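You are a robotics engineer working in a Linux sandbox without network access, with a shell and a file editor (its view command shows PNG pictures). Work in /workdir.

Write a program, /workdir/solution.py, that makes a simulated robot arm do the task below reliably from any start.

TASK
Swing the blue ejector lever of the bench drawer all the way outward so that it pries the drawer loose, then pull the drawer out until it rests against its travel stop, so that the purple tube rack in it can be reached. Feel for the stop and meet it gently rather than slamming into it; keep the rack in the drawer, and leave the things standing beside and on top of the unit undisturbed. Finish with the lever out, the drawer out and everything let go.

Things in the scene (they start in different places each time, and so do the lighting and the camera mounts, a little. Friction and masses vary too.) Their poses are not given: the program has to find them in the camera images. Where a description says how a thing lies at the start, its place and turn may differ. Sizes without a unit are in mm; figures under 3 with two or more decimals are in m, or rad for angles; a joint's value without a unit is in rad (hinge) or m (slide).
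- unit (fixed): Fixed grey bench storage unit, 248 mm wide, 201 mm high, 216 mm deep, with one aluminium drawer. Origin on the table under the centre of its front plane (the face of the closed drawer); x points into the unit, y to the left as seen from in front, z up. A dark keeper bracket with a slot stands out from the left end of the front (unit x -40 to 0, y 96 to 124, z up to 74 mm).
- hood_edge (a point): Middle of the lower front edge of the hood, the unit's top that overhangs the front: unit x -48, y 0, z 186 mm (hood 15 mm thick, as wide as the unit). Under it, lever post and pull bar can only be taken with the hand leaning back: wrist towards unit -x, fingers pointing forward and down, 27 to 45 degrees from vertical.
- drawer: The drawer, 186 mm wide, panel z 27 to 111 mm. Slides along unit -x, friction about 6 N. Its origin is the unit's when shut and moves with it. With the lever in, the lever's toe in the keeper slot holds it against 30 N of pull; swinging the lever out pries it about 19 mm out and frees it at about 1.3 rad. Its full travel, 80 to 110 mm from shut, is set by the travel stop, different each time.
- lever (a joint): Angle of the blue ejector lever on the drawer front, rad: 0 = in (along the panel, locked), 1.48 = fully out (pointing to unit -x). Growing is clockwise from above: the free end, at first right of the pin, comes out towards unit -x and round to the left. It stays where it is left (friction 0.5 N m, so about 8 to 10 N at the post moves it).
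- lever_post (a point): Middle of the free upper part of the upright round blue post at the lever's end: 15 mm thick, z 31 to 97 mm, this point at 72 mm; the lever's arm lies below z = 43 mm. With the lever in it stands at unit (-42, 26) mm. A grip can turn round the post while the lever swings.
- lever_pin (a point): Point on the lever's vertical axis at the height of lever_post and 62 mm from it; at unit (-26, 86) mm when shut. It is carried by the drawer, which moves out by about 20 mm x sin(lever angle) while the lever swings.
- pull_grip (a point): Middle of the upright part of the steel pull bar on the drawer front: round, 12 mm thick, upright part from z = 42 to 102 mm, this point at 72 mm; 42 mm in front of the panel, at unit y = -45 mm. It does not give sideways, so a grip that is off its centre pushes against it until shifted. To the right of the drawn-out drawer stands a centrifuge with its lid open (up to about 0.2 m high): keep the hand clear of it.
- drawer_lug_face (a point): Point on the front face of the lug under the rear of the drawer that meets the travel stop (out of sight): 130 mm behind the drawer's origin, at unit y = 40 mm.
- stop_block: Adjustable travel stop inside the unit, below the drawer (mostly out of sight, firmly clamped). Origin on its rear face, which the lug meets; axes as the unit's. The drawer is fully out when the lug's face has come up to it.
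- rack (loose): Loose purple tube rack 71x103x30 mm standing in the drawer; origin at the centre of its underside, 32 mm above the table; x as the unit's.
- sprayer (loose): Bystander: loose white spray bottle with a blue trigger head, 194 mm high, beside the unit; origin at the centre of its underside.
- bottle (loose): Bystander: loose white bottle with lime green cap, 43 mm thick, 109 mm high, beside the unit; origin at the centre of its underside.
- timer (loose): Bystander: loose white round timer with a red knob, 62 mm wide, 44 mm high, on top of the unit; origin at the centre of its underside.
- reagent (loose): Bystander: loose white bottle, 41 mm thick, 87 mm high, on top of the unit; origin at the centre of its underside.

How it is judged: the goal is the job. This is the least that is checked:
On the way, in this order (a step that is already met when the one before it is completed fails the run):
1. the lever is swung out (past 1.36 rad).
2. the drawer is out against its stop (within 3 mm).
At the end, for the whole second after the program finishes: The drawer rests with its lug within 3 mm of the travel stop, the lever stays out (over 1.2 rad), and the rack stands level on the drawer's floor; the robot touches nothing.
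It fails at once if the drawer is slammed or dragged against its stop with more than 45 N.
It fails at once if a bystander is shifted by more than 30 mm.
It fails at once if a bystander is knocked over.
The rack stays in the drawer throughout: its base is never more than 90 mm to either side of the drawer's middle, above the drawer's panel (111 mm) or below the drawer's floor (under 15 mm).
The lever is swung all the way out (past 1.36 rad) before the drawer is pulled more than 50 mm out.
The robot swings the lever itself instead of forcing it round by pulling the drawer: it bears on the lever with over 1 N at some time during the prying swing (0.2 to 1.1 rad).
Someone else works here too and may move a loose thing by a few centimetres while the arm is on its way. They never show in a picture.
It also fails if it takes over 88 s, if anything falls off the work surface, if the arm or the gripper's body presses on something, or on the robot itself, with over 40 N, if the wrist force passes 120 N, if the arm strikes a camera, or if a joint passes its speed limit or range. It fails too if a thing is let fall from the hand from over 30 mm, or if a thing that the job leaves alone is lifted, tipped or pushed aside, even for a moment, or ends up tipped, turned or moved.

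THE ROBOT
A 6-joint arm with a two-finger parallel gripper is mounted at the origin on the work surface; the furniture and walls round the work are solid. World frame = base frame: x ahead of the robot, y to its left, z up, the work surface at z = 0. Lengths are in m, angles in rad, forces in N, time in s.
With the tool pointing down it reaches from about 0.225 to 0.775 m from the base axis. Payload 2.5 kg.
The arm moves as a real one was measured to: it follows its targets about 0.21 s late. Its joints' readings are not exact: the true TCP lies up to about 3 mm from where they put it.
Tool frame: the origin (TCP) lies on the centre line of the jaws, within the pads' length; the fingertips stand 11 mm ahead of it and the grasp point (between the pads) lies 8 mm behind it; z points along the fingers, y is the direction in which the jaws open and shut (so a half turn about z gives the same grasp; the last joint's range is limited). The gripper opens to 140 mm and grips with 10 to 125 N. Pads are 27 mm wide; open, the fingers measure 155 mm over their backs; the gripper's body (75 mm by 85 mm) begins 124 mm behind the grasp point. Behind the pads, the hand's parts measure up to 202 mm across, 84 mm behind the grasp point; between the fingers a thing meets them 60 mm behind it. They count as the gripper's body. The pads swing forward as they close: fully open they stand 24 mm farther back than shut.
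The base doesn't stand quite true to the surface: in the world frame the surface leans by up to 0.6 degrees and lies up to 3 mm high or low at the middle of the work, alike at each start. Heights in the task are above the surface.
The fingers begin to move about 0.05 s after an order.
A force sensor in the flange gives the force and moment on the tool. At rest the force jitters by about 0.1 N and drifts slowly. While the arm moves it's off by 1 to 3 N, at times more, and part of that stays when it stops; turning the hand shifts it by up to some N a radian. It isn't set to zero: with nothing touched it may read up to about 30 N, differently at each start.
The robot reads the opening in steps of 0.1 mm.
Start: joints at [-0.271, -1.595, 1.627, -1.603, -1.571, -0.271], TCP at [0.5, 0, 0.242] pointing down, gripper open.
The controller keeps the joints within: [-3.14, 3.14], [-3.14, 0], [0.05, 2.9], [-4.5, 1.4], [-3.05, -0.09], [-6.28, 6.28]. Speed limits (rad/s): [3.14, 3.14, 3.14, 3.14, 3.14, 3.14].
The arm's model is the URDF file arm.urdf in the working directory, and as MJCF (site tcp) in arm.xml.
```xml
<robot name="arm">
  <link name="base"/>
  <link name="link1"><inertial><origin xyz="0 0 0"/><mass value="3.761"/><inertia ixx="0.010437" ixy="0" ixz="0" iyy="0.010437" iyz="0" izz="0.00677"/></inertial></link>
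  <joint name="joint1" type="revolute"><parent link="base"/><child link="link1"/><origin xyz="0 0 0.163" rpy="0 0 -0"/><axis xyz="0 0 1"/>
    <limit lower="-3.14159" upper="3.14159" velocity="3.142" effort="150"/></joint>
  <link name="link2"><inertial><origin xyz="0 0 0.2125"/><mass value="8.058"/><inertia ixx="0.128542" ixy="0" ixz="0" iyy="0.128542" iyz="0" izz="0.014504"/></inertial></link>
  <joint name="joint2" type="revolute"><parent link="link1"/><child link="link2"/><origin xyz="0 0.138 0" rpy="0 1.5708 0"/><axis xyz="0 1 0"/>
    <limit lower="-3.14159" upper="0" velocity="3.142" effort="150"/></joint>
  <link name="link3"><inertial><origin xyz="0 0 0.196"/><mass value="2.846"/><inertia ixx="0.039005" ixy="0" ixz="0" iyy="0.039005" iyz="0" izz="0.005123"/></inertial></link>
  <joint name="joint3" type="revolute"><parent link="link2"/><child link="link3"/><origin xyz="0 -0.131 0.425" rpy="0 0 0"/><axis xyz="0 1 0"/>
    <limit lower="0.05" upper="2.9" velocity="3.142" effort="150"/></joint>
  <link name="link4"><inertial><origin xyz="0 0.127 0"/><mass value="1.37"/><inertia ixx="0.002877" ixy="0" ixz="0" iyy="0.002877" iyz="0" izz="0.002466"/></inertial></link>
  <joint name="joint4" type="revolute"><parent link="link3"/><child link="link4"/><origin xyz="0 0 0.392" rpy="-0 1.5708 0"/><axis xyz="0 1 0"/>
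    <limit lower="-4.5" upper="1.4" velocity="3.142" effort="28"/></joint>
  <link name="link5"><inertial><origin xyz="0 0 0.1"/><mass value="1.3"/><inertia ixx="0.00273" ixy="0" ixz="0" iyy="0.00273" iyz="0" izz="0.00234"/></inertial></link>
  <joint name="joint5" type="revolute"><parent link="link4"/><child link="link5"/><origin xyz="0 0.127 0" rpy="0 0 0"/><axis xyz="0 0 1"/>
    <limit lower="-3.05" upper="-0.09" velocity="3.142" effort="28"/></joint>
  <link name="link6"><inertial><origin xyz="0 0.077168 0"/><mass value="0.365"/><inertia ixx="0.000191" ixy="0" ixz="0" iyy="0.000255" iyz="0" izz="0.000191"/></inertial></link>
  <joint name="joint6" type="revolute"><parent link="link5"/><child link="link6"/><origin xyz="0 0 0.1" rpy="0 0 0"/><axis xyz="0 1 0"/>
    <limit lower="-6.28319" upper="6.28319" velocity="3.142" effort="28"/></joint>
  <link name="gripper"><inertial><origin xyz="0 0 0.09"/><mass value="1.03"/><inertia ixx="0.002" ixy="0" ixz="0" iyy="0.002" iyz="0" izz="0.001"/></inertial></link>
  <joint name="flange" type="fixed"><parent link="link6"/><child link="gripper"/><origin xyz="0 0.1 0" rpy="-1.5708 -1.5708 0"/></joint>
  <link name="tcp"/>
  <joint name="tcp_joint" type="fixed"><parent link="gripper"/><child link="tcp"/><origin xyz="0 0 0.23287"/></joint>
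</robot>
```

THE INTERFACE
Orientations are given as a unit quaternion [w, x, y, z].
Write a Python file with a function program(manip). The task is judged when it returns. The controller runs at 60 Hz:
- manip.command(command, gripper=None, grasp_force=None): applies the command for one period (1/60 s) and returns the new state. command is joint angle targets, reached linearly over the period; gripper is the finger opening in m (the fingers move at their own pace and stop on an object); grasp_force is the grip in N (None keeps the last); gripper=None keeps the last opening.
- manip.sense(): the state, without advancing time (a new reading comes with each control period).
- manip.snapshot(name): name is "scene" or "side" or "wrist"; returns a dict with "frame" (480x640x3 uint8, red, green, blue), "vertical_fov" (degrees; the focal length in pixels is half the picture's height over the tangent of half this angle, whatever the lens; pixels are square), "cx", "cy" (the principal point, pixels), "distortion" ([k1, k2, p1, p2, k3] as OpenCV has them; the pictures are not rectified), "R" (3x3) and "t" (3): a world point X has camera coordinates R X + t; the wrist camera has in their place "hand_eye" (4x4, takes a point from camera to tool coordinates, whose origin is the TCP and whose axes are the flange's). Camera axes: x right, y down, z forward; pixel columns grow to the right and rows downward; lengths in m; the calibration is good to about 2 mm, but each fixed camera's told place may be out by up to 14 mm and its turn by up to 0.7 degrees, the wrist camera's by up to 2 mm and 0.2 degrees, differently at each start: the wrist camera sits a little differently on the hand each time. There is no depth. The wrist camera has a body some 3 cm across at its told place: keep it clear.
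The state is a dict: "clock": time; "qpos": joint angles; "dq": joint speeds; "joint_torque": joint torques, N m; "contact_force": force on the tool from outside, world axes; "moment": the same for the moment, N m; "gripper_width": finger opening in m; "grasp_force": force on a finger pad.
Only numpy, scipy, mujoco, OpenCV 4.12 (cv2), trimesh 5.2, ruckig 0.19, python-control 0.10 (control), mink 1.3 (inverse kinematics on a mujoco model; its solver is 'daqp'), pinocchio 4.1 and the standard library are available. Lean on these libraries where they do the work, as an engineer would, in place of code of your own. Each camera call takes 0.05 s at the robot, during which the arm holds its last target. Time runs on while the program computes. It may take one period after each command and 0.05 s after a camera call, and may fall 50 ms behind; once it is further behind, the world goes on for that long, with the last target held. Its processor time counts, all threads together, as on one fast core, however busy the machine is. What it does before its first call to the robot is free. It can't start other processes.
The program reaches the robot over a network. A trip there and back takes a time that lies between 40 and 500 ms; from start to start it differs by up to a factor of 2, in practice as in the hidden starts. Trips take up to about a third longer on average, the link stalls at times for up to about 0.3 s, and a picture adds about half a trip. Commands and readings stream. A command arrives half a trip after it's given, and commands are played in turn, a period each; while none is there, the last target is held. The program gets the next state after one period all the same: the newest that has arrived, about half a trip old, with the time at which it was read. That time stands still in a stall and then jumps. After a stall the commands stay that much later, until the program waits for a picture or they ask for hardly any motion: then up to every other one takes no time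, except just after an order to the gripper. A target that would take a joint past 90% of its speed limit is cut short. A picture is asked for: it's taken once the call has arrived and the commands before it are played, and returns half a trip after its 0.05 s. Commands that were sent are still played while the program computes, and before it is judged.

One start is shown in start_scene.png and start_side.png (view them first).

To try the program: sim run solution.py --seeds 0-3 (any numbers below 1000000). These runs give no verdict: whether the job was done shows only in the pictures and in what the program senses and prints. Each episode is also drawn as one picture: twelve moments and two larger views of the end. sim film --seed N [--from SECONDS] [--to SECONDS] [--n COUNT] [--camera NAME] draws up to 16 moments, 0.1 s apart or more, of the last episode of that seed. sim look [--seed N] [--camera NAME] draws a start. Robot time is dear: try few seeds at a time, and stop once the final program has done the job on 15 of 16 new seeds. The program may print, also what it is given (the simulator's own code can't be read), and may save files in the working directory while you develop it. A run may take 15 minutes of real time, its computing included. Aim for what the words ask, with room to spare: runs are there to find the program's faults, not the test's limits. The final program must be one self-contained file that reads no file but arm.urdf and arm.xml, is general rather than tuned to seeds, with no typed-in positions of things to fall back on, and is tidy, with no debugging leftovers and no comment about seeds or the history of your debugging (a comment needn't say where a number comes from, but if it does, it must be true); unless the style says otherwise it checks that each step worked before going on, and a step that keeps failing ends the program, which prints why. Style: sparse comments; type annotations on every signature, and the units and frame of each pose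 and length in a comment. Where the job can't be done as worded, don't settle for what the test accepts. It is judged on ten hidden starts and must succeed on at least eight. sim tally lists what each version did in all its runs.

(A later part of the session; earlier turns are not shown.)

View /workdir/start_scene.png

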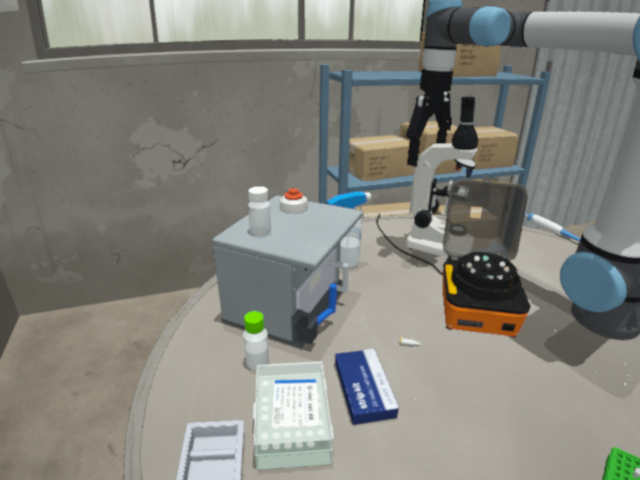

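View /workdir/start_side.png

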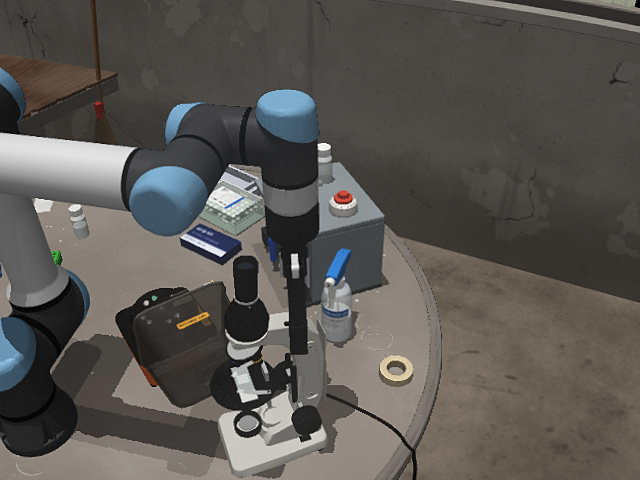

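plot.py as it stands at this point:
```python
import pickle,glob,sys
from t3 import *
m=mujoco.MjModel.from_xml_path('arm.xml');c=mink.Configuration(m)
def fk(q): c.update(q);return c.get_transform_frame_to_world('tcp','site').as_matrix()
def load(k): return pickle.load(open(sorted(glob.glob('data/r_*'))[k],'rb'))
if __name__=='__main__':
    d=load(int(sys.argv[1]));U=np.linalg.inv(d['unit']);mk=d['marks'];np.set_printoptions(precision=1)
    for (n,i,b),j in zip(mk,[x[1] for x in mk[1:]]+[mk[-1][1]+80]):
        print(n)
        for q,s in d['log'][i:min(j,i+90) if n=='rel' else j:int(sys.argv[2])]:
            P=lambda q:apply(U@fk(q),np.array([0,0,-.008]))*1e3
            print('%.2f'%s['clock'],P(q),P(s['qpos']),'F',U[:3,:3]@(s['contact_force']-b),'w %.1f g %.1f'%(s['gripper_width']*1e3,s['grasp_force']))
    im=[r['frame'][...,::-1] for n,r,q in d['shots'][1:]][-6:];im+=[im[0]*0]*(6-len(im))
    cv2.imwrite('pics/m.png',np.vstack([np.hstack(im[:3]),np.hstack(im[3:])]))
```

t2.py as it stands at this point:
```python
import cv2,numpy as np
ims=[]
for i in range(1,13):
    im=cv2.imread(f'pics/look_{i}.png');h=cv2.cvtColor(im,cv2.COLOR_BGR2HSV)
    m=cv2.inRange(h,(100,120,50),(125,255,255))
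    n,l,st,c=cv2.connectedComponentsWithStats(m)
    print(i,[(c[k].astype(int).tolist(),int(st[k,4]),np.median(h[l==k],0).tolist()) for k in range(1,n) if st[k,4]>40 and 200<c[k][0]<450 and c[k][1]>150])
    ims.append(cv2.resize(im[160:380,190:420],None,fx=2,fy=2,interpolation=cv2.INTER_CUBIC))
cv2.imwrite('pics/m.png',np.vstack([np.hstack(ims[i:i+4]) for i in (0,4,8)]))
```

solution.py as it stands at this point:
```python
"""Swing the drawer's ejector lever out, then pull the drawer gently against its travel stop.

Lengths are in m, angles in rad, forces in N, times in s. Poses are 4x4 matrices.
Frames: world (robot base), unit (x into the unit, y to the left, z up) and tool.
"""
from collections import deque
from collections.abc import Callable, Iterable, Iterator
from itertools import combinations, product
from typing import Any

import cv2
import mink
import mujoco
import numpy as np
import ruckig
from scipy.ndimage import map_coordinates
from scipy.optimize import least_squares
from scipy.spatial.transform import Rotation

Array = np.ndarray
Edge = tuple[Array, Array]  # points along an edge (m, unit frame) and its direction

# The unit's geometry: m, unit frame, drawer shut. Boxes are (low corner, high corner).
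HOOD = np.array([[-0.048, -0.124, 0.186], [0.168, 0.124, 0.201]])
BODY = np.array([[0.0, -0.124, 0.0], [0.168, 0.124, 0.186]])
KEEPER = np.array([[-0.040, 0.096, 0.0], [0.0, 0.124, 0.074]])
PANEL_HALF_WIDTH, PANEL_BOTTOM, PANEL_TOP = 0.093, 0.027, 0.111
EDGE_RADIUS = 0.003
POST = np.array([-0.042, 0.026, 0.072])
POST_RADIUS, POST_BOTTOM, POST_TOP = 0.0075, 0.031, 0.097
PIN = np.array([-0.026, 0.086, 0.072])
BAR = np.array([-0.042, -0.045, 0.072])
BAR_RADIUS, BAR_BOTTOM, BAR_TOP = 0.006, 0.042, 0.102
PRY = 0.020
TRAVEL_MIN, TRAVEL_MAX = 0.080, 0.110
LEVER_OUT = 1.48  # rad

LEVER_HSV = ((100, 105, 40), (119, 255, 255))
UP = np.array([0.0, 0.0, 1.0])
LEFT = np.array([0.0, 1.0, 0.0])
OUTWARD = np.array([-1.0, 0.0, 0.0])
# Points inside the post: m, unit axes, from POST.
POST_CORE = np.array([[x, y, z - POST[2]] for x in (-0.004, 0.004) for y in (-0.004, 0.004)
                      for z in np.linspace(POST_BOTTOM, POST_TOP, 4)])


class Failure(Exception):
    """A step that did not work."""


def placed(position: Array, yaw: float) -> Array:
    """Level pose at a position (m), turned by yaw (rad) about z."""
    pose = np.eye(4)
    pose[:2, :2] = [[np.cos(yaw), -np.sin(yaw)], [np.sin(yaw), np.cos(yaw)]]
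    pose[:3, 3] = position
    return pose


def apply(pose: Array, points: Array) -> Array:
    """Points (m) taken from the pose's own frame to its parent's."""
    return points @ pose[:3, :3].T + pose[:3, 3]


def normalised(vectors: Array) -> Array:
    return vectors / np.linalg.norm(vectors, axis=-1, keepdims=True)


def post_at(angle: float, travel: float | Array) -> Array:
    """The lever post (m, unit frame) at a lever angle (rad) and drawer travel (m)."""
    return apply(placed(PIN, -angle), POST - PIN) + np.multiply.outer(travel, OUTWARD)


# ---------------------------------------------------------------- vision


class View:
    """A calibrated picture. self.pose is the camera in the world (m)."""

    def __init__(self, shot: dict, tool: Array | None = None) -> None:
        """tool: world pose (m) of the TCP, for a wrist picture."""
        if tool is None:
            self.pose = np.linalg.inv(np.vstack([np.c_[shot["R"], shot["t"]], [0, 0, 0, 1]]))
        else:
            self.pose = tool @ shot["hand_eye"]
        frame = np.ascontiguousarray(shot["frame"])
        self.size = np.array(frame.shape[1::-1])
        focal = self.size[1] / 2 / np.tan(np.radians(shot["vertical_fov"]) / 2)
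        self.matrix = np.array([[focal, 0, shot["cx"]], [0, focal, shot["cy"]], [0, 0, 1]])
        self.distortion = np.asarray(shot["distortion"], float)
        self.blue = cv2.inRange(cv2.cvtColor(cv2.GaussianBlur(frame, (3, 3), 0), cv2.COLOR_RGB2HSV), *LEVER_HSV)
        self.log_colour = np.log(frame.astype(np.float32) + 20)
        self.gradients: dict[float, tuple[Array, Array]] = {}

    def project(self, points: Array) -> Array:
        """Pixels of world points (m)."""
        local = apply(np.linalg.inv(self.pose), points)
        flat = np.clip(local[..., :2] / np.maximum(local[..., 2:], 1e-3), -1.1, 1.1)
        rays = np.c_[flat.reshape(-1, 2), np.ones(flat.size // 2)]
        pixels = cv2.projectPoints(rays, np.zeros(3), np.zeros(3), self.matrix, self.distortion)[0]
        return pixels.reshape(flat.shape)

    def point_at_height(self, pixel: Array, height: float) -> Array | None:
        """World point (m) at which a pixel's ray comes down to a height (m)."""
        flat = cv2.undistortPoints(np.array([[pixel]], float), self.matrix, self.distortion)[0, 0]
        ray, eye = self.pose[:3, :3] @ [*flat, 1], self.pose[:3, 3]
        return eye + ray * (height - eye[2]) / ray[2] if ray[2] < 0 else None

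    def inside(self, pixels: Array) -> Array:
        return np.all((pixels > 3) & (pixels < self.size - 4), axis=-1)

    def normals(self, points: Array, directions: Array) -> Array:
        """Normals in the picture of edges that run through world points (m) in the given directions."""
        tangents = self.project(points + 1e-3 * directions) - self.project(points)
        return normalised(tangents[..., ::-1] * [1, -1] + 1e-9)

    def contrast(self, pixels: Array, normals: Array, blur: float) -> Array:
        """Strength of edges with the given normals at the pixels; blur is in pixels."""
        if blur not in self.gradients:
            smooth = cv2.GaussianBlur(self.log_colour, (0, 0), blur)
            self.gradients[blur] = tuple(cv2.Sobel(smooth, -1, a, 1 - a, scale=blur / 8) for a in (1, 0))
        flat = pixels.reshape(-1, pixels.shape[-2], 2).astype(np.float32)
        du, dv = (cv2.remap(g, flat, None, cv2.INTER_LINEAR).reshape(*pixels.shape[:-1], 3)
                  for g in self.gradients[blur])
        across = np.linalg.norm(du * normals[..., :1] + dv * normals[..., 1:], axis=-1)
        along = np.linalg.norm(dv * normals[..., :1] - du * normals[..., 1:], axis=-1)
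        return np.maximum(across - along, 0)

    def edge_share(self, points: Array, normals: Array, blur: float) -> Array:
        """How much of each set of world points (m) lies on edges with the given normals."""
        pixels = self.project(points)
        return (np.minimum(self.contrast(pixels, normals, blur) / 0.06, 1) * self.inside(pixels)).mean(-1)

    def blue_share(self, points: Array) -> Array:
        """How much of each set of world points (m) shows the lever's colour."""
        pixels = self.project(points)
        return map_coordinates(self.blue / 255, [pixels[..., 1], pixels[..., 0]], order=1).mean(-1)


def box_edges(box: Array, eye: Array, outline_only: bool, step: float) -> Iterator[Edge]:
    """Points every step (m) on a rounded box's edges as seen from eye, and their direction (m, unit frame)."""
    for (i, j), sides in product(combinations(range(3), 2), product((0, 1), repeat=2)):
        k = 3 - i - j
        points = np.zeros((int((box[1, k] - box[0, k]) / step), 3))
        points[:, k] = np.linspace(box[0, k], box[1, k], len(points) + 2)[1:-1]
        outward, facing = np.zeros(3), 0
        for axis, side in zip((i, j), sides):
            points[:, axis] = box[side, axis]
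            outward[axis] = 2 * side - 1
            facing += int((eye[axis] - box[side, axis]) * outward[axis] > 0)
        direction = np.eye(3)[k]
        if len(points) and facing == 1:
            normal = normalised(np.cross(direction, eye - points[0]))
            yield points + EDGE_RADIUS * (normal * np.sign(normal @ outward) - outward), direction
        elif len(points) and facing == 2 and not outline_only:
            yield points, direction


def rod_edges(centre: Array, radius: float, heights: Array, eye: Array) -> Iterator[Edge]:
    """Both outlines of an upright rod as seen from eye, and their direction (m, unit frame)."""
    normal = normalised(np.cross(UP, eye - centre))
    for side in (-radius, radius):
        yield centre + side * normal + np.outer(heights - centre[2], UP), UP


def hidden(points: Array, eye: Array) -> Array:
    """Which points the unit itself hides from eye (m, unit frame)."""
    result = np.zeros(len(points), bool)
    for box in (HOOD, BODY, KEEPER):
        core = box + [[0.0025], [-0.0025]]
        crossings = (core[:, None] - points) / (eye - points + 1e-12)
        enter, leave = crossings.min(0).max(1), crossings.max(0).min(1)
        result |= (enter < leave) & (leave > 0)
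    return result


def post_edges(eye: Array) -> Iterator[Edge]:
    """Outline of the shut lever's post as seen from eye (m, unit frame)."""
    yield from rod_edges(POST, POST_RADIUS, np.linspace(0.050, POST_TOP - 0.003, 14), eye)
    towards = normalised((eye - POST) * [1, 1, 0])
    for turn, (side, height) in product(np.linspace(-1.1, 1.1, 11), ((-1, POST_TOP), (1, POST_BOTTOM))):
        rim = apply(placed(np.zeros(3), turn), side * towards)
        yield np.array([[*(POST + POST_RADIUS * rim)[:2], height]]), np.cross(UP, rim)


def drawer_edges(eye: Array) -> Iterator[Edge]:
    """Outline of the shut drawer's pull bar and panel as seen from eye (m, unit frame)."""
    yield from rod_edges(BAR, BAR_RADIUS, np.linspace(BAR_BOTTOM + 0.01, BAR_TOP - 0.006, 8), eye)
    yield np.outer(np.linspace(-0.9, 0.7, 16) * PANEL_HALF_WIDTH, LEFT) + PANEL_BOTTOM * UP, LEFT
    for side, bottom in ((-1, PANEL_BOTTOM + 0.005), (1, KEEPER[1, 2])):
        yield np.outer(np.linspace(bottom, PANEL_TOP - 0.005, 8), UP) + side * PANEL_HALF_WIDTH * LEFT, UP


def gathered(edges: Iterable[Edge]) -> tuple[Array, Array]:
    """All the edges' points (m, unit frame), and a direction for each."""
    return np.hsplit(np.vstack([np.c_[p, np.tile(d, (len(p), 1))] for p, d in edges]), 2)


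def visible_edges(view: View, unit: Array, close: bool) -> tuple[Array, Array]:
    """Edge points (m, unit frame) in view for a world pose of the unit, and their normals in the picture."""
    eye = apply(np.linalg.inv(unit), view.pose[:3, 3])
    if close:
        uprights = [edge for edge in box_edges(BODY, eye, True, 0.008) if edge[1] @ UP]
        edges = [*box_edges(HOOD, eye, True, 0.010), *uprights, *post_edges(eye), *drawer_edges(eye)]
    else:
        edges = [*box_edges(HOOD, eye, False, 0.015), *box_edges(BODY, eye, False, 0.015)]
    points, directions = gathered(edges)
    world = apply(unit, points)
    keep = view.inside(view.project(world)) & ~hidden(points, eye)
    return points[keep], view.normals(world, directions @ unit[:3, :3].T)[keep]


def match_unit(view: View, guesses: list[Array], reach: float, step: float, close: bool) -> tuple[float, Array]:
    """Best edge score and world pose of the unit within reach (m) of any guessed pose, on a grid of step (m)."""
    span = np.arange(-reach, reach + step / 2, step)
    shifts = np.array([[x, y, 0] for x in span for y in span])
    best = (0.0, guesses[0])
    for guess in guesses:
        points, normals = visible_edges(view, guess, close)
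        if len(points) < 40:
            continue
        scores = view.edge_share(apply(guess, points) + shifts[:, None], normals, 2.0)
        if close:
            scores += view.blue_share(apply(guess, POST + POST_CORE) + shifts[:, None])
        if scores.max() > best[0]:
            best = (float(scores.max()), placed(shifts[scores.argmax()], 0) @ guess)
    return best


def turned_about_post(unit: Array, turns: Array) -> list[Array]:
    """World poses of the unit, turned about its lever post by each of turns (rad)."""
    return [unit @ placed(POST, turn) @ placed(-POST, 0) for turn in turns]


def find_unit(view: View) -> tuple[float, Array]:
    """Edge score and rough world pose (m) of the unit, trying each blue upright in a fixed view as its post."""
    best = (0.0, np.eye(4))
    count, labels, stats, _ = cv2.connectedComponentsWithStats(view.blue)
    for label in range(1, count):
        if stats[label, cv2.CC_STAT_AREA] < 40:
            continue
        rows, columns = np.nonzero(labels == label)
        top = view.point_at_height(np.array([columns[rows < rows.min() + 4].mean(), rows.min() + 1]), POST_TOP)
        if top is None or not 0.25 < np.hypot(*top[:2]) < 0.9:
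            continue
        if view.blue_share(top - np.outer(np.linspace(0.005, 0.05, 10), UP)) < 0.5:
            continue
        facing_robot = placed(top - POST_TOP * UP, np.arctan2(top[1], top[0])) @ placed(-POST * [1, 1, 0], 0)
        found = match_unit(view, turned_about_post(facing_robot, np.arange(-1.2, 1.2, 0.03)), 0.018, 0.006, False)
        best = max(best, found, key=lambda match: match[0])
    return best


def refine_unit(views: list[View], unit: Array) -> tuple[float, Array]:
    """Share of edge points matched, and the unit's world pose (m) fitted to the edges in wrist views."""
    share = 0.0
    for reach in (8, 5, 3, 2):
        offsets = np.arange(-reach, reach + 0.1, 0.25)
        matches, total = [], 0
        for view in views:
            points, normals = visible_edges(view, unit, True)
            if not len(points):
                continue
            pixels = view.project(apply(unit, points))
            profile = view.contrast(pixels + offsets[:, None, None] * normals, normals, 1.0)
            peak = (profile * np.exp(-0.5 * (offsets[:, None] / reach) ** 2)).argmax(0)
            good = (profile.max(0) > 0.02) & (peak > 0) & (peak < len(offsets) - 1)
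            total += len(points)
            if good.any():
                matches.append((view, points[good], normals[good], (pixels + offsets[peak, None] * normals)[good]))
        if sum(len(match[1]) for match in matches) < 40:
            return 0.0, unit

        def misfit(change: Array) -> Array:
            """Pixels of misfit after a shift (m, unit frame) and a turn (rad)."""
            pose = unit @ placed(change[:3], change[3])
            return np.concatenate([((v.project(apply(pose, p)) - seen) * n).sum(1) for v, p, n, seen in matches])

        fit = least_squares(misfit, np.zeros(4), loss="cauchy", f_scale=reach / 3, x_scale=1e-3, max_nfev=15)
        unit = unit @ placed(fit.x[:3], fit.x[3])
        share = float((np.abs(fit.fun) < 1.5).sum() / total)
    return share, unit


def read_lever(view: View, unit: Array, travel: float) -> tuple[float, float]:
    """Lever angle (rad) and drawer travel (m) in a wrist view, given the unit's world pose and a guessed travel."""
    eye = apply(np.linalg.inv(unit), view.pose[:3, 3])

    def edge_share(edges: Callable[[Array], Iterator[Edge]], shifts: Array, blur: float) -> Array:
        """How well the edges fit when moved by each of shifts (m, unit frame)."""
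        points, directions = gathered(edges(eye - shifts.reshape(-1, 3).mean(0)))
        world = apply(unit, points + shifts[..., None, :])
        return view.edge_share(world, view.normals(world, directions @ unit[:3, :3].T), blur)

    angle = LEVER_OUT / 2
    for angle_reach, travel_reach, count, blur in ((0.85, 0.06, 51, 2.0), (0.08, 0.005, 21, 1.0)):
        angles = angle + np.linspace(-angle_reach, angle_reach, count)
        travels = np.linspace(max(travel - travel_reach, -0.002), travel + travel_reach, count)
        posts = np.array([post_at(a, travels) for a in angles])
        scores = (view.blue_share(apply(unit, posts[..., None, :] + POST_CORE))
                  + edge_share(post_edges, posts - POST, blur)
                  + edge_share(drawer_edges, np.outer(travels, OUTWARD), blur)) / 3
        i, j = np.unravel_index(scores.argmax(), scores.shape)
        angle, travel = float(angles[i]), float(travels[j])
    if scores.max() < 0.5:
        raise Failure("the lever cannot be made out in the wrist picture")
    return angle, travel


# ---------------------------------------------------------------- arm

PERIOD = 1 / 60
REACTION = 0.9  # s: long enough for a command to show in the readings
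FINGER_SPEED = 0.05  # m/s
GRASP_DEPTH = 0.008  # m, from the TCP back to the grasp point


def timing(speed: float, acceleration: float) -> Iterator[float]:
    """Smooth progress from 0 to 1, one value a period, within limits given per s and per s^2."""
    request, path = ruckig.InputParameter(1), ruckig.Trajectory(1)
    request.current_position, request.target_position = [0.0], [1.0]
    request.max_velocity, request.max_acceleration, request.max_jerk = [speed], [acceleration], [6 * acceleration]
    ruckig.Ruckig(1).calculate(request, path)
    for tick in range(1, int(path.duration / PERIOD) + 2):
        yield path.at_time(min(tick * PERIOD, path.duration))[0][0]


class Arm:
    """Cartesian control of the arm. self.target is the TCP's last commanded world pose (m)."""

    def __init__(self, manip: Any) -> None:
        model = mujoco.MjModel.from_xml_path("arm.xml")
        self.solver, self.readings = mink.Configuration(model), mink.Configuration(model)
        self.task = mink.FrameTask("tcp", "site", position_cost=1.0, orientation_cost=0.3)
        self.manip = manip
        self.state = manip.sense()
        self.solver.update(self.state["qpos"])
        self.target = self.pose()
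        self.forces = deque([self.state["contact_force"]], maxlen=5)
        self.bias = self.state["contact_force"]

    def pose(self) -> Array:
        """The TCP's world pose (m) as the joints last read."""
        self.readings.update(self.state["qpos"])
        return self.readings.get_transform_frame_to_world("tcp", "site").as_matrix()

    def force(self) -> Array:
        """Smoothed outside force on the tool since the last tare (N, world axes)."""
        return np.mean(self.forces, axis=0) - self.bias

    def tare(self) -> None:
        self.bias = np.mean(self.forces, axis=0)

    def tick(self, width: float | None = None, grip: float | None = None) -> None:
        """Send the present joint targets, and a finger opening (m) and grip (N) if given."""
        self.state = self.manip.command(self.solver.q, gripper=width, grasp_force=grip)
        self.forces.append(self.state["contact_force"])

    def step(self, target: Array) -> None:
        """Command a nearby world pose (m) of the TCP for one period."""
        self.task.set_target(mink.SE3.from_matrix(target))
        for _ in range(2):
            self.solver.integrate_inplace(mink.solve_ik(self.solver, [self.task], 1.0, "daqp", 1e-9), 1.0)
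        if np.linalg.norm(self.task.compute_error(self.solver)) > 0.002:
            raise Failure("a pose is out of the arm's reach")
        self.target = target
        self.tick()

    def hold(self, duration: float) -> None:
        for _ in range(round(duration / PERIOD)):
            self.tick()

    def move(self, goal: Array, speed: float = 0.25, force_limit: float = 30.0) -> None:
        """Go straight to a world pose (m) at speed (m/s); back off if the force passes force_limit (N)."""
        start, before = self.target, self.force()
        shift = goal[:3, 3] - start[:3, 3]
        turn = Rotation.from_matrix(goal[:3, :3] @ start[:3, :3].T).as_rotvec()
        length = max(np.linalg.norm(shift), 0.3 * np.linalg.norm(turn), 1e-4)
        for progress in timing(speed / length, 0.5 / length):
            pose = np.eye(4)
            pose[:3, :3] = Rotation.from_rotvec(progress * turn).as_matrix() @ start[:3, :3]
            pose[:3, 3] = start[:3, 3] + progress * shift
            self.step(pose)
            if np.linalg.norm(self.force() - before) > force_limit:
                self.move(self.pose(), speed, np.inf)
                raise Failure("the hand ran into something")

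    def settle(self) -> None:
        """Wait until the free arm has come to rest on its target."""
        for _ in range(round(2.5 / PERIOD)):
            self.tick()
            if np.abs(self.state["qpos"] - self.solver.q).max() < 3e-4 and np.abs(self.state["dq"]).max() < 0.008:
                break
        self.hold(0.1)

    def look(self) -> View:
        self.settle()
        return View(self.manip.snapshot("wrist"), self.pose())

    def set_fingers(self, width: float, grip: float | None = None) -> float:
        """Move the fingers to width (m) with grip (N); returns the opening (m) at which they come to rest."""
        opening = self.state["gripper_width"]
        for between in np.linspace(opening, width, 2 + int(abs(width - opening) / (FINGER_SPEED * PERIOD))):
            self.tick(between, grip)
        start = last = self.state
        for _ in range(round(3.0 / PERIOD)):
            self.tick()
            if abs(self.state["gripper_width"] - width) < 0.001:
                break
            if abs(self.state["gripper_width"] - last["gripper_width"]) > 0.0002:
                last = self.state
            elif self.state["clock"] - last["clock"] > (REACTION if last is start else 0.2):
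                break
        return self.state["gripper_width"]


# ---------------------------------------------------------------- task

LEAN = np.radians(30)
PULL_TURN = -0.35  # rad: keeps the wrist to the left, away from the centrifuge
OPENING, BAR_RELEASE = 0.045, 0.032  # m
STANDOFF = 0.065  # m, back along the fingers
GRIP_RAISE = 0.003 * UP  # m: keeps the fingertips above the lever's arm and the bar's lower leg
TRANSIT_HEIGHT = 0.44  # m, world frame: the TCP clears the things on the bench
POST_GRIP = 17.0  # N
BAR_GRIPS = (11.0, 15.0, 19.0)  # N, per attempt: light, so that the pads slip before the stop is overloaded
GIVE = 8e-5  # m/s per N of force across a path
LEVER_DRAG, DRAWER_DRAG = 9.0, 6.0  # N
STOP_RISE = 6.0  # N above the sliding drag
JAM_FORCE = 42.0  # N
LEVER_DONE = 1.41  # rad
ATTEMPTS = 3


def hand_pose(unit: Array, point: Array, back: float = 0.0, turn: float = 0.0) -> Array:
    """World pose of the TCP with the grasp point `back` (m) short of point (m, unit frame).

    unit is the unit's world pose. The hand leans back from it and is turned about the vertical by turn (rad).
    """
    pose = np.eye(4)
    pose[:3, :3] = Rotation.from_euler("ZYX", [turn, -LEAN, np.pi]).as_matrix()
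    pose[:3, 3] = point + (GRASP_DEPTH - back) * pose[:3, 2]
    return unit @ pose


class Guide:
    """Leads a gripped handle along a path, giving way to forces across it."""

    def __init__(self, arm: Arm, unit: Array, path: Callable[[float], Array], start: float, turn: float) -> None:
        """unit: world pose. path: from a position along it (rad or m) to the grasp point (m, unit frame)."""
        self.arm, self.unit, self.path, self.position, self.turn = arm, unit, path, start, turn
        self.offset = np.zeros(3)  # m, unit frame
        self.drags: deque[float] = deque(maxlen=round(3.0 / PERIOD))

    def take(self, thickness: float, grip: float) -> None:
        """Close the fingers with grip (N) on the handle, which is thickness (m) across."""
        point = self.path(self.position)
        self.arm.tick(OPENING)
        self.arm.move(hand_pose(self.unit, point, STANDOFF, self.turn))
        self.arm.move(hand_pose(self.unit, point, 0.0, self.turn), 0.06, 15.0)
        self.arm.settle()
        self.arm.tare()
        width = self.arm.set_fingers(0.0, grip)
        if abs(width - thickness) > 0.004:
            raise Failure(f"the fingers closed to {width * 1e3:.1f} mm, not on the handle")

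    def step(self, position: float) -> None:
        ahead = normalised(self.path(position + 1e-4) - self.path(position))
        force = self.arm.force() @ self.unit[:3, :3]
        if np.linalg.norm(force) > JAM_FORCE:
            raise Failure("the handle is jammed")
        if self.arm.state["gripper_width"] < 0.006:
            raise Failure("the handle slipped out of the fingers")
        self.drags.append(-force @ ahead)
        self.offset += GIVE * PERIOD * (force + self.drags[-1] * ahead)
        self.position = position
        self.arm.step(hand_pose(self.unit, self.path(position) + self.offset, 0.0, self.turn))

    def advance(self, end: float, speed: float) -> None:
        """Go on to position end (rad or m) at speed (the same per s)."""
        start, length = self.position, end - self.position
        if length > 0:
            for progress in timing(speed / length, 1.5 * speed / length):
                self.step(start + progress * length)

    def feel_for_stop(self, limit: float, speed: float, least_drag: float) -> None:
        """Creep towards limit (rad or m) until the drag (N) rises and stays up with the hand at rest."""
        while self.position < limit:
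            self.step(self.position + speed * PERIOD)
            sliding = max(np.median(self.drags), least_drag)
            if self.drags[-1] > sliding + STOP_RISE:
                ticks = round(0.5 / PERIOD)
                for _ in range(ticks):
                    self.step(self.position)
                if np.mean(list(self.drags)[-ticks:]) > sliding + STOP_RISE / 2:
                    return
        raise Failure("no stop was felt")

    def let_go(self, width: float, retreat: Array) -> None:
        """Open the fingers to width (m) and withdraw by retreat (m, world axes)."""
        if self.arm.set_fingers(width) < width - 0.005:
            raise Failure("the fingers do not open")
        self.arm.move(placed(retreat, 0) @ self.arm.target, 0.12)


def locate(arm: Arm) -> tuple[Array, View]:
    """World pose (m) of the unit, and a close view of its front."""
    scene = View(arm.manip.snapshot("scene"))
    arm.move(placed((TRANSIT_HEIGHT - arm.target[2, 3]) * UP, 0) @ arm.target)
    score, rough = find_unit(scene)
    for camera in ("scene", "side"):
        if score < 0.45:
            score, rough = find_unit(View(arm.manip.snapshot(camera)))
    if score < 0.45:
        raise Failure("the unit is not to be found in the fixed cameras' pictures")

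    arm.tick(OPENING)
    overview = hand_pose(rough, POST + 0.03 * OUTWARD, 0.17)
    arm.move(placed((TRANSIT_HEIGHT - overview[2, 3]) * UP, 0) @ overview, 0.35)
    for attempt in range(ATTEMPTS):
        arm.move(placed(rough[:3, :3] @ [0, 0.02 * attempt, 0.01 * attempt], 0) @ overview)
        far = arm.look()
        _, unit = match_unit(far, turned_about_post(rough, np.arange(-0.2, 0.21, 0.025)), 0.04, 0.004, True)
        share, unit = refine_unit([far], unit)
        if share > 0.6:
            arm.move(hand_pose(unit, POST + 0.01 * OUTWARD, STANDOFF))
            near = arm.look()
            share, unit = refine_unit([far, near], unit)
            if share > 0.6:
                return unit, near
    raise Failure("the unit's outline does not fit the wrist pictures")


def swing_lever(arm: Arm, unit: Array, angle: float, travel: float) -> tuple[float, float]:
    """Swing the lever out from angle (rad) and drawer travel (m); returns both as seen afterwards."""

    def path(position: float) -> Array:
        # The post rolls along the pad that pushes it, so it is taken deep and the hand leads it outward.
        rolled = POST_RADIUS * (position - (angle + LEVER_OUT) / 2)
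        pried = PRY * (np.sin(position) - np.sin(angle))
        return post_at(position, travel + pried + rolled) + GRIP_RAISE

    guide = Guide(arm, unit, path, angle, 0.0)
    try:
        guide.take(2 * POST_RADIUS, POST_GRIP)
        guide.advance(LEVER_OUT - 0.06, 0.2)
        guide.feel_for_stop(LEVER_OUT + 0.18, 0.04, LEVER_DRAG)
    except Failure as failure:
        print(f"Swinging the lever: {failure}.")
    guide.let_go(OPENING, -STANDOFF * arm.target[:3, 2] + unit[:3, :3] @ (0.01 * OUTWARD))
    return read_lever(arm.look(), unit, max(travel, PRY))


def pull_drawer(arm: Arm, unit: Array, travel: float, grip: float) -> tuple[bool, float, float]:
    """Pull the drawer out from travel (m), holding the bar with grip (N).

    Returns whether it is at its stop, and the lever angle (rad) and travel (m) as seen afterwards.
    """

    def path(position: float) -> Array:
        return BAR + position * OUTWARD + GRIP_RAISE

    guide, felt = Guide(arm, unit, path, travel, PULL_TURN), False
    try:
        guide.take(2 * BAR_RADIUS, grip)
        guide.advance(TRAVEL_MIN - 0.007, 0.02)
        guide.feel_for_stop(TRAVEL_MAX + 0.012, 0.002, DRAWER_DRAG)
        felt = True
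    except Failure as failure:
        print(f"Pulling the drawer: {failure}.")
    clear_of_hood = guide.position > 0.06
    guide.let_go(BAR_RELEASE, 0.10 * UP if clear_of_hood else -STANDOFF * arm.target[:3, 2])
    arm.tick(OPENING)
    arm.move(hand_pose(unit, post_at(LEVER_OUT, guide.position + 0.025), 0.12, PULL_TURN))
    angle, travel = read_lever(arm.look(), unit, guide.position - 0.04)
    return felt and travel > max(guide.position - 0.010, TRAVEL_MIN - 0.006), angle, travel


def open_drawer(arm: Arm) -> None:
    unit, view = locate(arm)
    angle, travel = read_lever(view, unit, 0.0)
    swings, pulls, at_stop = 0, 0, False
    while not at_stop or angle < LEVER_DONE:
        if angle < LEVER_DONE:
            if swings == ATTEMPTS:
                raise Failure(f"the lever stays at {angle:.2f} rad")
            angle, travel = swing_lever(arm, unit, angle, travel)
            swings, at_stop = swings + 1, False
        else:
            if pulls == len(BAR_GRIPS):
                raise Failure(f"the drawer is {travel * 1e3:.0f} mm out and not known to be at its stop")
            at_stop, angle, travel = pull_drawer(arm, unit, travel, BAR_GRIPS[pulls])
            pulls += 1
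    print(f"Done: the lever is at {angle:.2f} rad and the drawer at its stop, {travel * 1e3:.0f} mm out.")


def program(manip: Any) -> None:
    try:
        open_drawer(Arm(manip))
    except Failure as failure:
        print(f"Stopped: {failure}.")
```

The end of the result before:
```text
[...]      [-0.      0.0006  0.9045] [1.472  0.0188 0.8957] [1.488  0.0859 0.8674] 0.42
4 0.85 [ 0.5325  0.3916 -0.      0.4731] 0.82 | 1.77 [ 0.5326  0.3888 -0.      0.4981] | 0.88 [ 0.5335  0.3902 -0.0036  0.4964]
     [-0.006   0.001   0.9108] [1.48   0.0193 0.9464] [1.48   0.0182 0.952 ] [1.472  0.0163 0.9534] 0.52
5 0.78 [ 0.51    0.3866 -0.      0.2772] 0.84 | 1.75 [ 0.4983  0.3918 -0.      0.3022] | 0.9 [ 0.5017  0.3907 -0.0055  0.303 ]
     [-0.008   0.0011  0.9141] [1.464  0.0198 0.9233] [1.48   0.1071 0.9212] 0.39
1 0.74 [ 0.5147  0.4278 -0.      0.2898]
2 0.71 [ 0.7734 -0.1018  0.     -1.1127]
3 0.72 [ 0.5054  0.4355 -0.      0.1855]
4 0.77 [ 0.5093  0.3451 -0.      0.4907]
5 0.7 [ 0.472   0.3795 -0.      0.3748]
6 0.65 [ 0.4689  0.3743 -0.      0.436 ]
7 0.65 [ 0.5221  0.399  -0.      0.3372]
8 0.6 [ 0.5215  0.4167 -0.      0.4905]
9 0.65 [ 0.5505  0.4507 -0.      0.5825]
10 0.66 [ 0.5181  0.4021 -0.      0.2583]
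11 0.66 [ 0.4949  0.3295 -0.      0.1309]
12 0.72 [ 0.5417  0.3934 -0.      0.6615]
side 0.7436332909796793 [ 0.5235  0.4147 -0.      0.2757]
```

```bash
cd /workdir; python - <<'E'
s=open('solution.py').read()
def rep(a,b):
    global s
    assert s.count(a)==1,a
    s=s.replace(a,b)
rep("LEVER_HSV = ((100, 105, 40), (119, 255, 255))","BLUE_HSV = ((100, 105, 40), (119, 255, 255))\nLEVER_HUES = (105, 114)  # the lever as a whole; single pixels stray further")
rep("        self.blue = cv2.inRange(cv2.cvtColor(cv2.GaussianBlur(frame, (3, 3), 0), cv2.COLOR_RGB2HSV), *LEVER_HSV)\n","        self.hsv = cv2.cvtColor(cv2.GaussianBlur(frame, (3, 3), 0), cv2.COLOR_RGB2HSV)\n        self.blue = cv2.inRange(self.hsv, *BLUE_HSV)\n")
rep("        top = view.point_at_height(","        if not LEVER_HUES[0] <= np.median(view.hsv[rows, columns, 0]) <= LEVER_HUES[1]:\n            continue\n        top = view.point_at_height(")
rep('''    """Best edge score and world pose of the unit within reach (m) of any guessed pose, on a grid of step (m)."""''','''    """Best world pose of the unit within reach (m) of any guessed pose, on a grid of step (m).

    Returns first how far its score stands above the average, so that mere clutter scores low.
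    """''')
rep("    best = (0.0, guesses[0])\n","    best, best_pose, averages = 0.0, guesses[0], []\n")
rep('''        if scores.max() > best[0]:
            best = (float(scores.max()), placed(shifts[scores.argmax()], 0) @ guess)
    return best
''','''        averages.append(scores.mean())
        if scores.max() > best:
            best, best_pose = scores.max(), placed(shifts[scores.argmax()], 0) @ guess
    return float(best - np.mean(averages or [0.0])), best_pose
''')
open('solution.py','w').write(s)
E
for s in $(seq 13 30); do sim look --seed $s >/dev/null; done
cat > t8.py <<'E'
from plot import *
src=open('solution.py').read().replace("        best = max(best, found,","        print('   (%.2f %.2f %.2f h%d)'%(found[0],*top[:2],np.median(view.hsv[rows, columns, 0])),end='')\n        best = max(best, found,")
if len(sys.argv)>1: src=src.replace("LEVER_HUES = (105, 114)","LEVER_HUES = (0, 214)")
exec(src)
d=pickle.load(open(sorted(glob.glob('data/p1*'))[-1],'rb'))
for i in range(1,31):
    s=dict(d['scene']);s['frame']=cv2.imread(f'pics/look_{i}.png')[...,::-1];sc,u=find_unit(View(s));print(' ->',i,round(sc,2),pr(u))
sc,u=find_unit(View(d['side']));print('side',sc,pr(u))
for k in range(6): sc,u=find_unit(View(load(k)['shots'][0][1]));print(' ->',k,round(sc,2),pr(u))
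E
python t8.py all
```

```text
   (0.32 0.73 0.02 h101)   (0.49 0.47 0.45 h107)   (0.26 0.31 0.56 h112) -> 1 0.49 [ 0.5147  0.4278 -0.      0.2898]
   (0.43 0.76 -0.07 h101)   (0.43 0.49 0.36 h109)   (0.17 0.33 0.59 h113) -> 2 0.43 [ 0.5485  0.3271 -0.      0.273 ]
   (0.40 0.73 0.04 h102)   (0.46 0.46 0.46 h108)   (0.24 0.32 0.58 h112) -> 3 0.46 [ 0.5054  0.4355 -0.      0.1855]
   (0.42 0.78 -0.07 h102)   (0.52 0.45 0.36 h109)   (0.29 0.32 0.56 h113) -> 4 0.52 [ 0.5093  0.3451 -0.      0.4907]
   (0.44 0.42 0.41 h108)   (0.22 0.30 0.57 h112) -> 5 0.44 [ 0.472   0.3795 -0.      0.3748]
   (0.32 0.65 -0.00 h103)   (0.42 0.41 0.40 h110)   (0.27 0.31 0.57 h114) -> 6 0.42 [ 0.4689  0.3743 -0.      0.436 ]
   (0.39 0.71 0.06 h103)   (0.40 0.47 0.42 h110)   (0.17 0.31 0.59 h113) -> 7 0.4 [ 0.5221  0.399  -0.      0.3372]
   (0.18 0.74 0.08 h102)   (0.38 0.46 0.44 h111)   (0.20 0.32 0.59 h114) -> 8 0.38 [ 0.5215  0.4167 -0.      0.4905]
   (0.19 0.79 0.14 h102)   (0.40 0.49 0.47 h109)   (0.23 0.33 0.59 h113) -> 9 0.4 [ 0.5505  0.4507 -0.      0.5825]
   (0.35 0.70 0.01 h102)   (0.44 0.47 0.43 h109)   (0.20 0.33 0.58 h113) -> 10 0.44 [ 0.5181  0.4021 -0.      0.2583]
   (0.30 0.70 -0.09 h102)   (0.42 0.46 0.36 h108)   (0.20 0.33 0.57 h113) -> 11 0.42 [ 0.4949  0.3295 -0.      0.1309]
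   (0.35 0.87 0.01 h102)   (0.45 0.50 0.39 h108)   (0.25 0.33 0.58 h112) -> 12 0.45 [ 0.5417  0.3934 -0.      0.6615]
   (0.22 0.82 0.11 h102)   (0.51 0.50 0.48 h108)   (0.22 0.33 0.58 h113) -> 13 0.51 [ 0.5516  0.466  -0.      0.3211]
   (0.41 0.75 0.05 h102)   (0.37 0.45 0.41 h109) -> 14 0.41 [ 0.7427 -0.0162 -0.     -0.8331]
   (0.45 0.75 -0.00 h102)   (0.45 0.51 0.40 h108)   (0.17 0.33 0.58 h113) -> 15 0.45 [ 0.5543  0.3771 -0.      0.3386]
   (0.32 0.82 0.02 h101)   (0.50 0.49 0.40 h109)   (0.29 0.33 0.59 h112) -> 16 0.5 [ 0.5359  0.3839 -0.      0.506 ]
   (0.32 0.79 -0.03 h101)   (0.59 0.49 0.40 h107)   (0.24 0.32 0.56 h113) -> 17 0.59 [ 0.5368  0.3866 -0.      0.416 ]
   (0.34 0.66 0.06 h102)   (0.38 0.45 0.48 h109)   (0.22 0.31 0.58 h114) -> 18 0.38 [ 0.4906  0.4556 -0.      0.2447]
   (0.19 0.74 0.11 h101)   (0.49 0.47 0.50 h108)   (0.23 0.32 0.59 h112) -> 19 0.49 [0.5057 0.4761 0.     0.22  ]
   (0.38 0.70 -0.06 h102)   (0.41 0.45 0.38 h108)   (0.20 0.32 0.56 h113) -> 20 0.41 [ 0.5063  0.3612 -0.      0.3437]
   (0.40 0.75 -0.14 h102)   (0.52 0.47 0.34 h108)   (0.31 0.33 0.57 h112) -> 21 0.52 [ 0.5193  0.3166 -0.      0.2028]
   (0.34 0.71 -0.08 h102)   (0.41 0.43 0.32 h110) -> 22 0.41 [ 0.4689  0.2963 -0.      0.2787]
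   (0.31 0.82 -0.07 h101)   (0.47 0.53 0.38 h109)   (0.19 0.34 0.57 h113) -> 23 0.47 [ 0.584   0.3515 -0.      0.2351]
   (0.40 0.47 0.42 h108)   (0.23 0.31 0.58 h112) -> 24 0.4 [ 0.5126  0.4022 -0.      0.3729]
   (0.18 0.74 0.05 h101)   (0.44 0.45 0.43 h108)   (0.23 0.31 0.58 h113) -> 25 0.44 [ 0.5003  0.4013 -0.      0.4261]
   (0.35 0.46 0.41 h108)   (0.28 0.33 0.57 h112) -> 26 0.35 [ 0.4916  0.4067 -0.      0.4877]
   (0.34 0.76 -0.13 h102)   (0.48 0.45 0.32 h109)   (0.24 0.33 0.56 h113) -> 27 0.48 [ 0.5032  0.2909 -0.      0.3479]
   (0.37 0.69 -0.01 h103)   (0.36 0.43 0.38 h110)   (0.24 0.32 0.57 h113) -> 28 0.37 [ 0.7135 -0.0406 -0.     -0.8838]
   (0.20 0.76 0.12 h101)   (0.42 0.48 0.48 h108)   (0.21 0.31 0.59 h113) -> 29 0.42 [ 0.5248  0.467  -0.      0.4577]
   (0.36 0.81 -0.02 h102)   (0.42 0.49 0.40 h108)   (0.21 0.34 0.57 h113) -> 30 0.42 [ 0.5224  0.3921 -0.      0.3321]
   (0.31 0.30 0.47 h114)   (0.49 0.48 0.42 h111)   (0.38 0.62 0.37 h105)   (0.50 -0.17 0.36 h106)side 0.5042663334507183 [-0.1688  0.4168 -0.      1.9797]
   (0.32 0.73 0.02 h101)   (0.49 0.47 0.45 h107)   (0.26 0.31 0.56 h112) -> 0 0.49 [ 0.5147  0.4278 -0.      0.2898]
   (0.42 0.76 -0.10 h102)   (0.59 0.44 0.33 h109)   (0.29 0.31 0.55 h113) -> 1 0.59 [ 0.5018  0.3224 -0.      0.4386]
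   (0.33 0.84 -0.09 h102)   (0.56 0.47 0.34 h108)   (0.23 0.31 0.55 h112) -> 2 0.56 [ 0.5301  0.3302 -0.      0.5561]
   (0.32 0.70 -0.13 h101)   (0.49 0.44 0.34 h108)   (0.19 0.30 0.55 h113) -> 3 0.49 [ 0.4882  0.3099 -0.      0.2393]
   (0.24 0.80 0.00 h102)   (0.56 0.47 0.41 h109)   (0.26 0.30 0.56 h113) -> 4 0.56 [ 0.5325  0.3916 -0.      0.4731]
   (0.45 0.72 -0.06 h102)   (0.55 0.46 0.41 h109)   (0.23 0.31 0.56 h113) -> 5 0.55 [ 0.51    0.3866 -0.      0.2772]
```

```bash
cd /workdir; python - <<'E'
s=open('solution.py').read()
def rep(a,b):
    global s
    assert s.count(a)==1,a
    s=s.replace(a,b)
rep('''        if view.blue_share(top - np.outer(np.linspace(0.005, 0.05, 10), UP)) < 0.5:
''','''        shaft = top - np.outer(np.linspace(0.005, 0.035, 10), UP)
        aside = 0.018 * normalised(np.cross(UP, view.pose[:3, 3] - top))
        if view.blue_share(shaft) < 0.5 or view.blue_share(np.vstack([shaft - aside, shaft + aside])) > 0.2:
''')
rep("trying each blue upright in","trying each thin blue upright in")
i=s.index('    scene = View(arm.manip.snapshot("scene"))');j=s.index("    arm.tick(OPENING)\n    overview")
s=s[:i]+'''    arm.move(placed((TRANSIT_HEIGHT - arm.target[2, 3]) * UP, 0) @ arm.target)
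    for _ in range(ATTEMPTS):
        score, rough = find_unit(View(arm.manip.snapshot("scene")))
        if score > 0.3:
            break
    else:
        raise Failure("the unit is not to be found in the scene picture")

'''+s[j:]
open('solution.py','w').write(s)
E
python t8.py | cut -c1-110; cat solution.py dev.py > try.py; sim run try.py --seeds 9,13,19,22 || true
```

```text
   (0.49 0.47 0.45 h107) -> 1 0.49 [ 0.5147  0.4278 -0.      0.2898]
   (0.43 0.49 0.36 h109) -> 2 0.43 [ 0.5485  0.3271 -0.      0.273 ]
   (0.46 0.46 0.46 h108) -> 3 0.46 [ 0.5054  0.4355 -0.      0.1855]
   (0.52 0.45 0.36 h109) -> 4 0.52 [ 0.5093  0.3451 -0.      0.4907]
   (0.44 0.42 0.41 h108) -> 5 0.44 [ 0.472   0.3795 -0.      0.3748]
   (0.42 0.41 0.40 h110) -> 6 0.42 [ 0.4689  0.3743 -0.      0.436 ]
   (0.40 0.47 0.42 h110) -> 7 0.4 [ 0.5221  0.399  -0.      0.3372]
   (0.38 0.46 0.44 h111) -> 8 0.38 [ 0.5215  0.4167 -0.      0.4905]
   (0.40 0.49 0.47 h109) -> 9 0.4 [ 0.5505  0.4507 -0.      0.5825]
   (0.44 0.47 0.43 h109) -> 10 0.44 [ 0.5181  0.4021 -0.      0.2583]
   (0.42 0.46 0.36 h108) -> 11 0.42 [ 0.4949  0.3295 -0.      0.1309]
   (0.45 0.50 0.39 h108) -> 12 0.45 [ 0.5417  0.3934 -0.      0.6615]
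   (0.51 0.50 0.48 h108) -> 13 0.51 [ 0.5516  0.466  -0.      0.3211]
   (0.37 0.45 0.41 h109) -> 14 0.37 [ 0.4948  0.3945 -0.      0.4396]
   (0.45 0.51 0.40 h108) -> 15 0.45 [ 0.5543  0.3771 -0.      0.3386]
   (0.50 0.49 0.40 h109) -> 16 0.5 [ 0.5359  0.3839 -0.      0.506 ]
   (0.59 0.49 0.40 h107) -> 17 0.59 [ 0.5368  0.3866 -0.      0.416 ]
   (0.38 0.45 0.48 h109) -> 18 0.38 [ 0.4906  0.4556 -0.      0.2447]
   (0.49 0.47 0.50 h108) -> 19 0.49 [0.5057 0.4761 0.     0.22  ]
   (0.41 0.45 0.38 h108) -> 20 0.41 [ 0.5063  0.3612 -0.      0.3437]
   (0.52 0.47 0.34 h108) -> 21 0.52 [ 0.5193  0.3166 -0.      0.2028]
   (0.41 0.43 0.32 h110) -> 22 0.41 [ 0.4689  0.2963 -0.      0.2787]
   (0.47 0.53 0.38 h109) -> 23 0.47 [ 0.584   0.3515 -0.      0.2351]
   (0.40 0.47 0.42 h108) -> 24 0.4 [ 0.5126  0.4022 -0.      0.3729]
   (0.44 0.45 0.43 h108) -> 25 0.44 [ 0.5003  0.4013 -0.      0.4261]
   (0.35 0.46 0.41 h108) -> 26 0.35 [ 0.4916  0.4067 -0.      0.4877]
   (0.48 0.45 0.32 h109) -> 27 0.48 [ 0.5032  0.2909 -0.      0.3479]
   (0.36 0.43 0.38 h110) -> 28 0.36 [ 0.4713  0.3704 -0.      0.4291]
   (0.42 0.48 0.48 h108) -> 29 0.42 [ 0.5248  0.467  -0.      0.4577]
   (0.42 0.49 0.40 h108) -> 30 0.42 [ 0.5224  0.3921 -0.      0.3321]
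   (0.49 0.48 0.42 h111)   (0.38 0.62 0.37 h105)   (0.50 -0.17 0.36 h106)side 0.5042663334507183 [-0.1688  0.4
   (0.49 0.47 0.45 h107) -> 0 0.49 [ 0.5147  0.4278 -0.      0.2898]
   (0.59 0.44 0.33 h109) -> 1 0.59 [ 0.5018  0.3224 -0.      0.4386]
   (0.56 0.47 0.34 h108) -> 2 0.56 [ 0.5301  0.3302 -0.      0.5561]
   (0.49 0.44 0.34 h108) -> 3 0.49 [ 0.4882  0.3099 -0.      0.2393]
   (0.56 0.47 0.41 h109) -> 4 0.56 [ 0.5325  0.3916 -0.      0.4731]
   (0.55 0.46 0.41 h109) -> 5 0.55 [ 0.51    0.3866 -0.      0.2772]
seed 9: ran (58.98 s, 1.42 s of it while the program computed)
  peaks (forces smoothed over 0.04 s; joint_speed as a share of its limit): {'wrist_N': 22.71, 'joint_speed': 0.24}
  printed:
    find_unit 0.56 [ 0.5325  0.3916 -0.      0.4731]
    refine_unit 0.91 [ 0.5335  0.3905 -0.0041  0.4971]
    refine_unit 0.90 [ 0.5335  0.3902 -0.0036  0.4961]
    read_lever [-0.006  0.001]
       take t 13.8 pos -0.0060 peak 14.1 w 14.3 drag 0.0 [0. 0. 0.]
       advance t 21.7 pos 1.4200 peak 15.9 w 14.0 drag 11.1 [ 1.1  1.8 -0.6]
       feel_for_stop t 25.5 pos 1.5513 peak 23.1 w 14.0 drag 11.3 [1.3 1.8 0.2]
       let_go t 27.4 pos 1.5513 peak 23.0 w 45.0 drag 11.3 [1.3 1.8 0.2]
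    read_lever [1.48   0.0193]
       take t 33.4 pos 0.0193 peak 17.3 w 11.5 drag 0.0 [0. 0. 0.]
       advance t 36.9 pos 0.0730 peak 14.5 w 11.5 drag 6.3 [ 0.   2.1 -0.4]
       feel_for_stop t 52.7 pos 0.1036 peak 22.7 w 11.5 drag 6.1 [ 0.   2.3 -0.9]
       let_go t 54.7 pos 0.1036 peak 20.6 w 32.0 drag 6.1 [ 0.   2.3 -0.9]
    read_lever [1.464 0.103]
    Done: the lever is at 1.46 rad and the drawer at its stop, 103 mm out.
seed 13: ran (49.88 s, 1.4 s of it while the program computed)
  peaks (forces smoothed over 0.04 s; joint_speed as a share of its limit): {'wrist_N': 23.27, 'joint_speed': 0.29}
  printed:
    find_unit 0.57 [ 0.523   0.4313 -0.      0.3072]
    refine_unit 0.92 [ 0.5195  0.4337 -0.0041  0.3044]
    refine_unit 0.88 [ 0.519   0.4336 -0.0029  0.3042]
    read_lever [0.01   0.0006]
       take t 13.9 pos 0.0100 peak 18.5 w 14.2 drag 0.0 [0. 0. 0.]
       advance t 21.8 pos 1.4200 peak 17.2 w 14.0 drag 11.5 [ 0.8  1.7 -0.2]
       feel_for_stop t 25.8 pos 1.5587 peak 23.9 w 14.0 drag 11.7 [1.1 1.7 0.7]
       let_go t 27.7 pos 1.5587 peak 23.9 w 45.0 drag 11.7 [1.1 1.7 0.7]
    read_lever [1.478  0.0182]
       take t 33.7 pos 0.0182 peak 21.8 w 11.6 drag 0.0 [0. 0. 0.]
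       advance t 37.3 pos 0.0730 peak 20.1 w 11.5 drag 6.2 [ 0.   2.9 -0.5]
       feel_for_stop t 43.6 pos 0.0846 peak 24.5 w 11.3 drag 6.5 [ 0.   3.2 -0.9]
       let_go t 45.6 pos 0.0846 peak 22.3 w 32.0 drag 6.5 [ 0.   3.2 -0.9]
    read_lever [1.474  0.0849]
    Done: the lever is at 1.47 rad and the drawer at its stop, 85 mm out.
seed 19: ran (54.25 s, 1.43 s of it while the program computed)
  peaks (forces smoothed over 0.04 s; joint_speed as a share of its limit): {'wrist_N': 25.19, 'joint_speed': 0.31}
  printed:
    find_unit 0.51 [ 0.5057  0.4496 -0.      0.2227]
    refine_unit 0.90 [ 0.5123  0.4353 -0.0043  0.2286]
    refine_unit 0.88 [ 0.5122  0.4352 -0.0041  0.2277]
    read_lever [0.002 0.001]
       take t 14.4 pos 0.0020 peak 6.1 w 14.3 drag 0.0 [0. 0. 0.]
       advance t 22.3 pos 1.4200 peak 13.9 w 14.0 drag 11.7 [ 0.5  0.2 -0.3]
       feel_for_stop t 26.0 pos 1.5467 peak 25.2 w 14.0 drag 11.9 [0.9 0.2 0.6]
       let_go t 28.0 pos 1.5467 peak 25.3 w 45.0 drag 11.9 [0.9 0.2 0.6]
    read_lever [1.464  0.0188]
       take t 34.1 pos 0.0188 peak 14.1 w 11.5 drag 0.0 [0. 0. 0.]
       advance t 37.7 pos 0.0730 peak 11.0 w 11.5 drag 7.3 [ 0.   1.  -0.5]
       feel_for_stop t 47.8 pos 0.0923 peak 26.7 w 11.3 drag 7.4 [ 0.   0.9 -0.9]
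       let_go t 49.8 pos 0.0923 peak 26.4 w 32.0 drag 7.4 [ 0.   0.9 -0.9]
    read_lever [1.472  0.0909]
    Done: the lever is at 1.47 rad and the drawer at its stop, 91 mm out.
seed 22: ran (54.88 s, 1.44 s of it while the program computed)
  peaks (forces smoothed over 0.04 s; joint_speed as a share of its limit): {'wrist_N': 22.18, 'joint_speed': 0.32}
  printed:
    find_unit 0.49 [ 0.4568  0.2968 -0.      0.4532]
    refine_unit 0.91 [ 0.4764  0.2816 -0.0058  0.4515]
    refine_unit 0.86 [ 0.4759  0.2813 -0.0049  0.4517]
    read_lever [0.002 0.001]
       take t 14.2 pos 0.0020 peak 11.9 w 14.3 drag 0.0 [0. 0. 0.]
       advance t 22.1 pos 1.4200 peak 15.6 w 14.0 drag 11.4 [ 1.   1.2 -0.7]
       feel_for_stop t 25.8 pos 1.5460 peak 22.2 w 14.0 drag 11.2 [1.3 1.2 0.1]
       let_go t 27.7 pos 1.5460 peak 21.9 w 45.0 drag 11.2 [1.3 1.2 0.1]
    read_lever [1.472  0.0188]
       take t 33.5 pos 0.0188 peak 17.0 w 11.5 drag 0.0 [0. 0. 0.]
       advance t 37.0 pos 0.0730 peak 13.5 w 11.5 drag 7.2 [ 0.   1.8 -0.5]
       feel_for_stop t 48.8 pos 0.0956 peak 22.7 w 11.5 drag 7.0 [ 0.   2.  -0.9]
       let_go t 50.7 pos 0.0956 peak 20.9 w 32.0 drag 7.0 [ 0.   2.  -0.9]
    read_lever [1.496  0.0944]
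    Done: the lever is at 1.50 rad and the drawer at its stop, 94 mm out.
seed 9 drawn, picture: /workdir/pics/film_13_9.png
seed 13 drawn, picture: /workdir/pics/film_13_13.png
seed 19 drawn, picture: /workdir/pics/film_13_19.png
seed 22 drawn, picture: /workdir/pics/film_13_22.png
4 run
```

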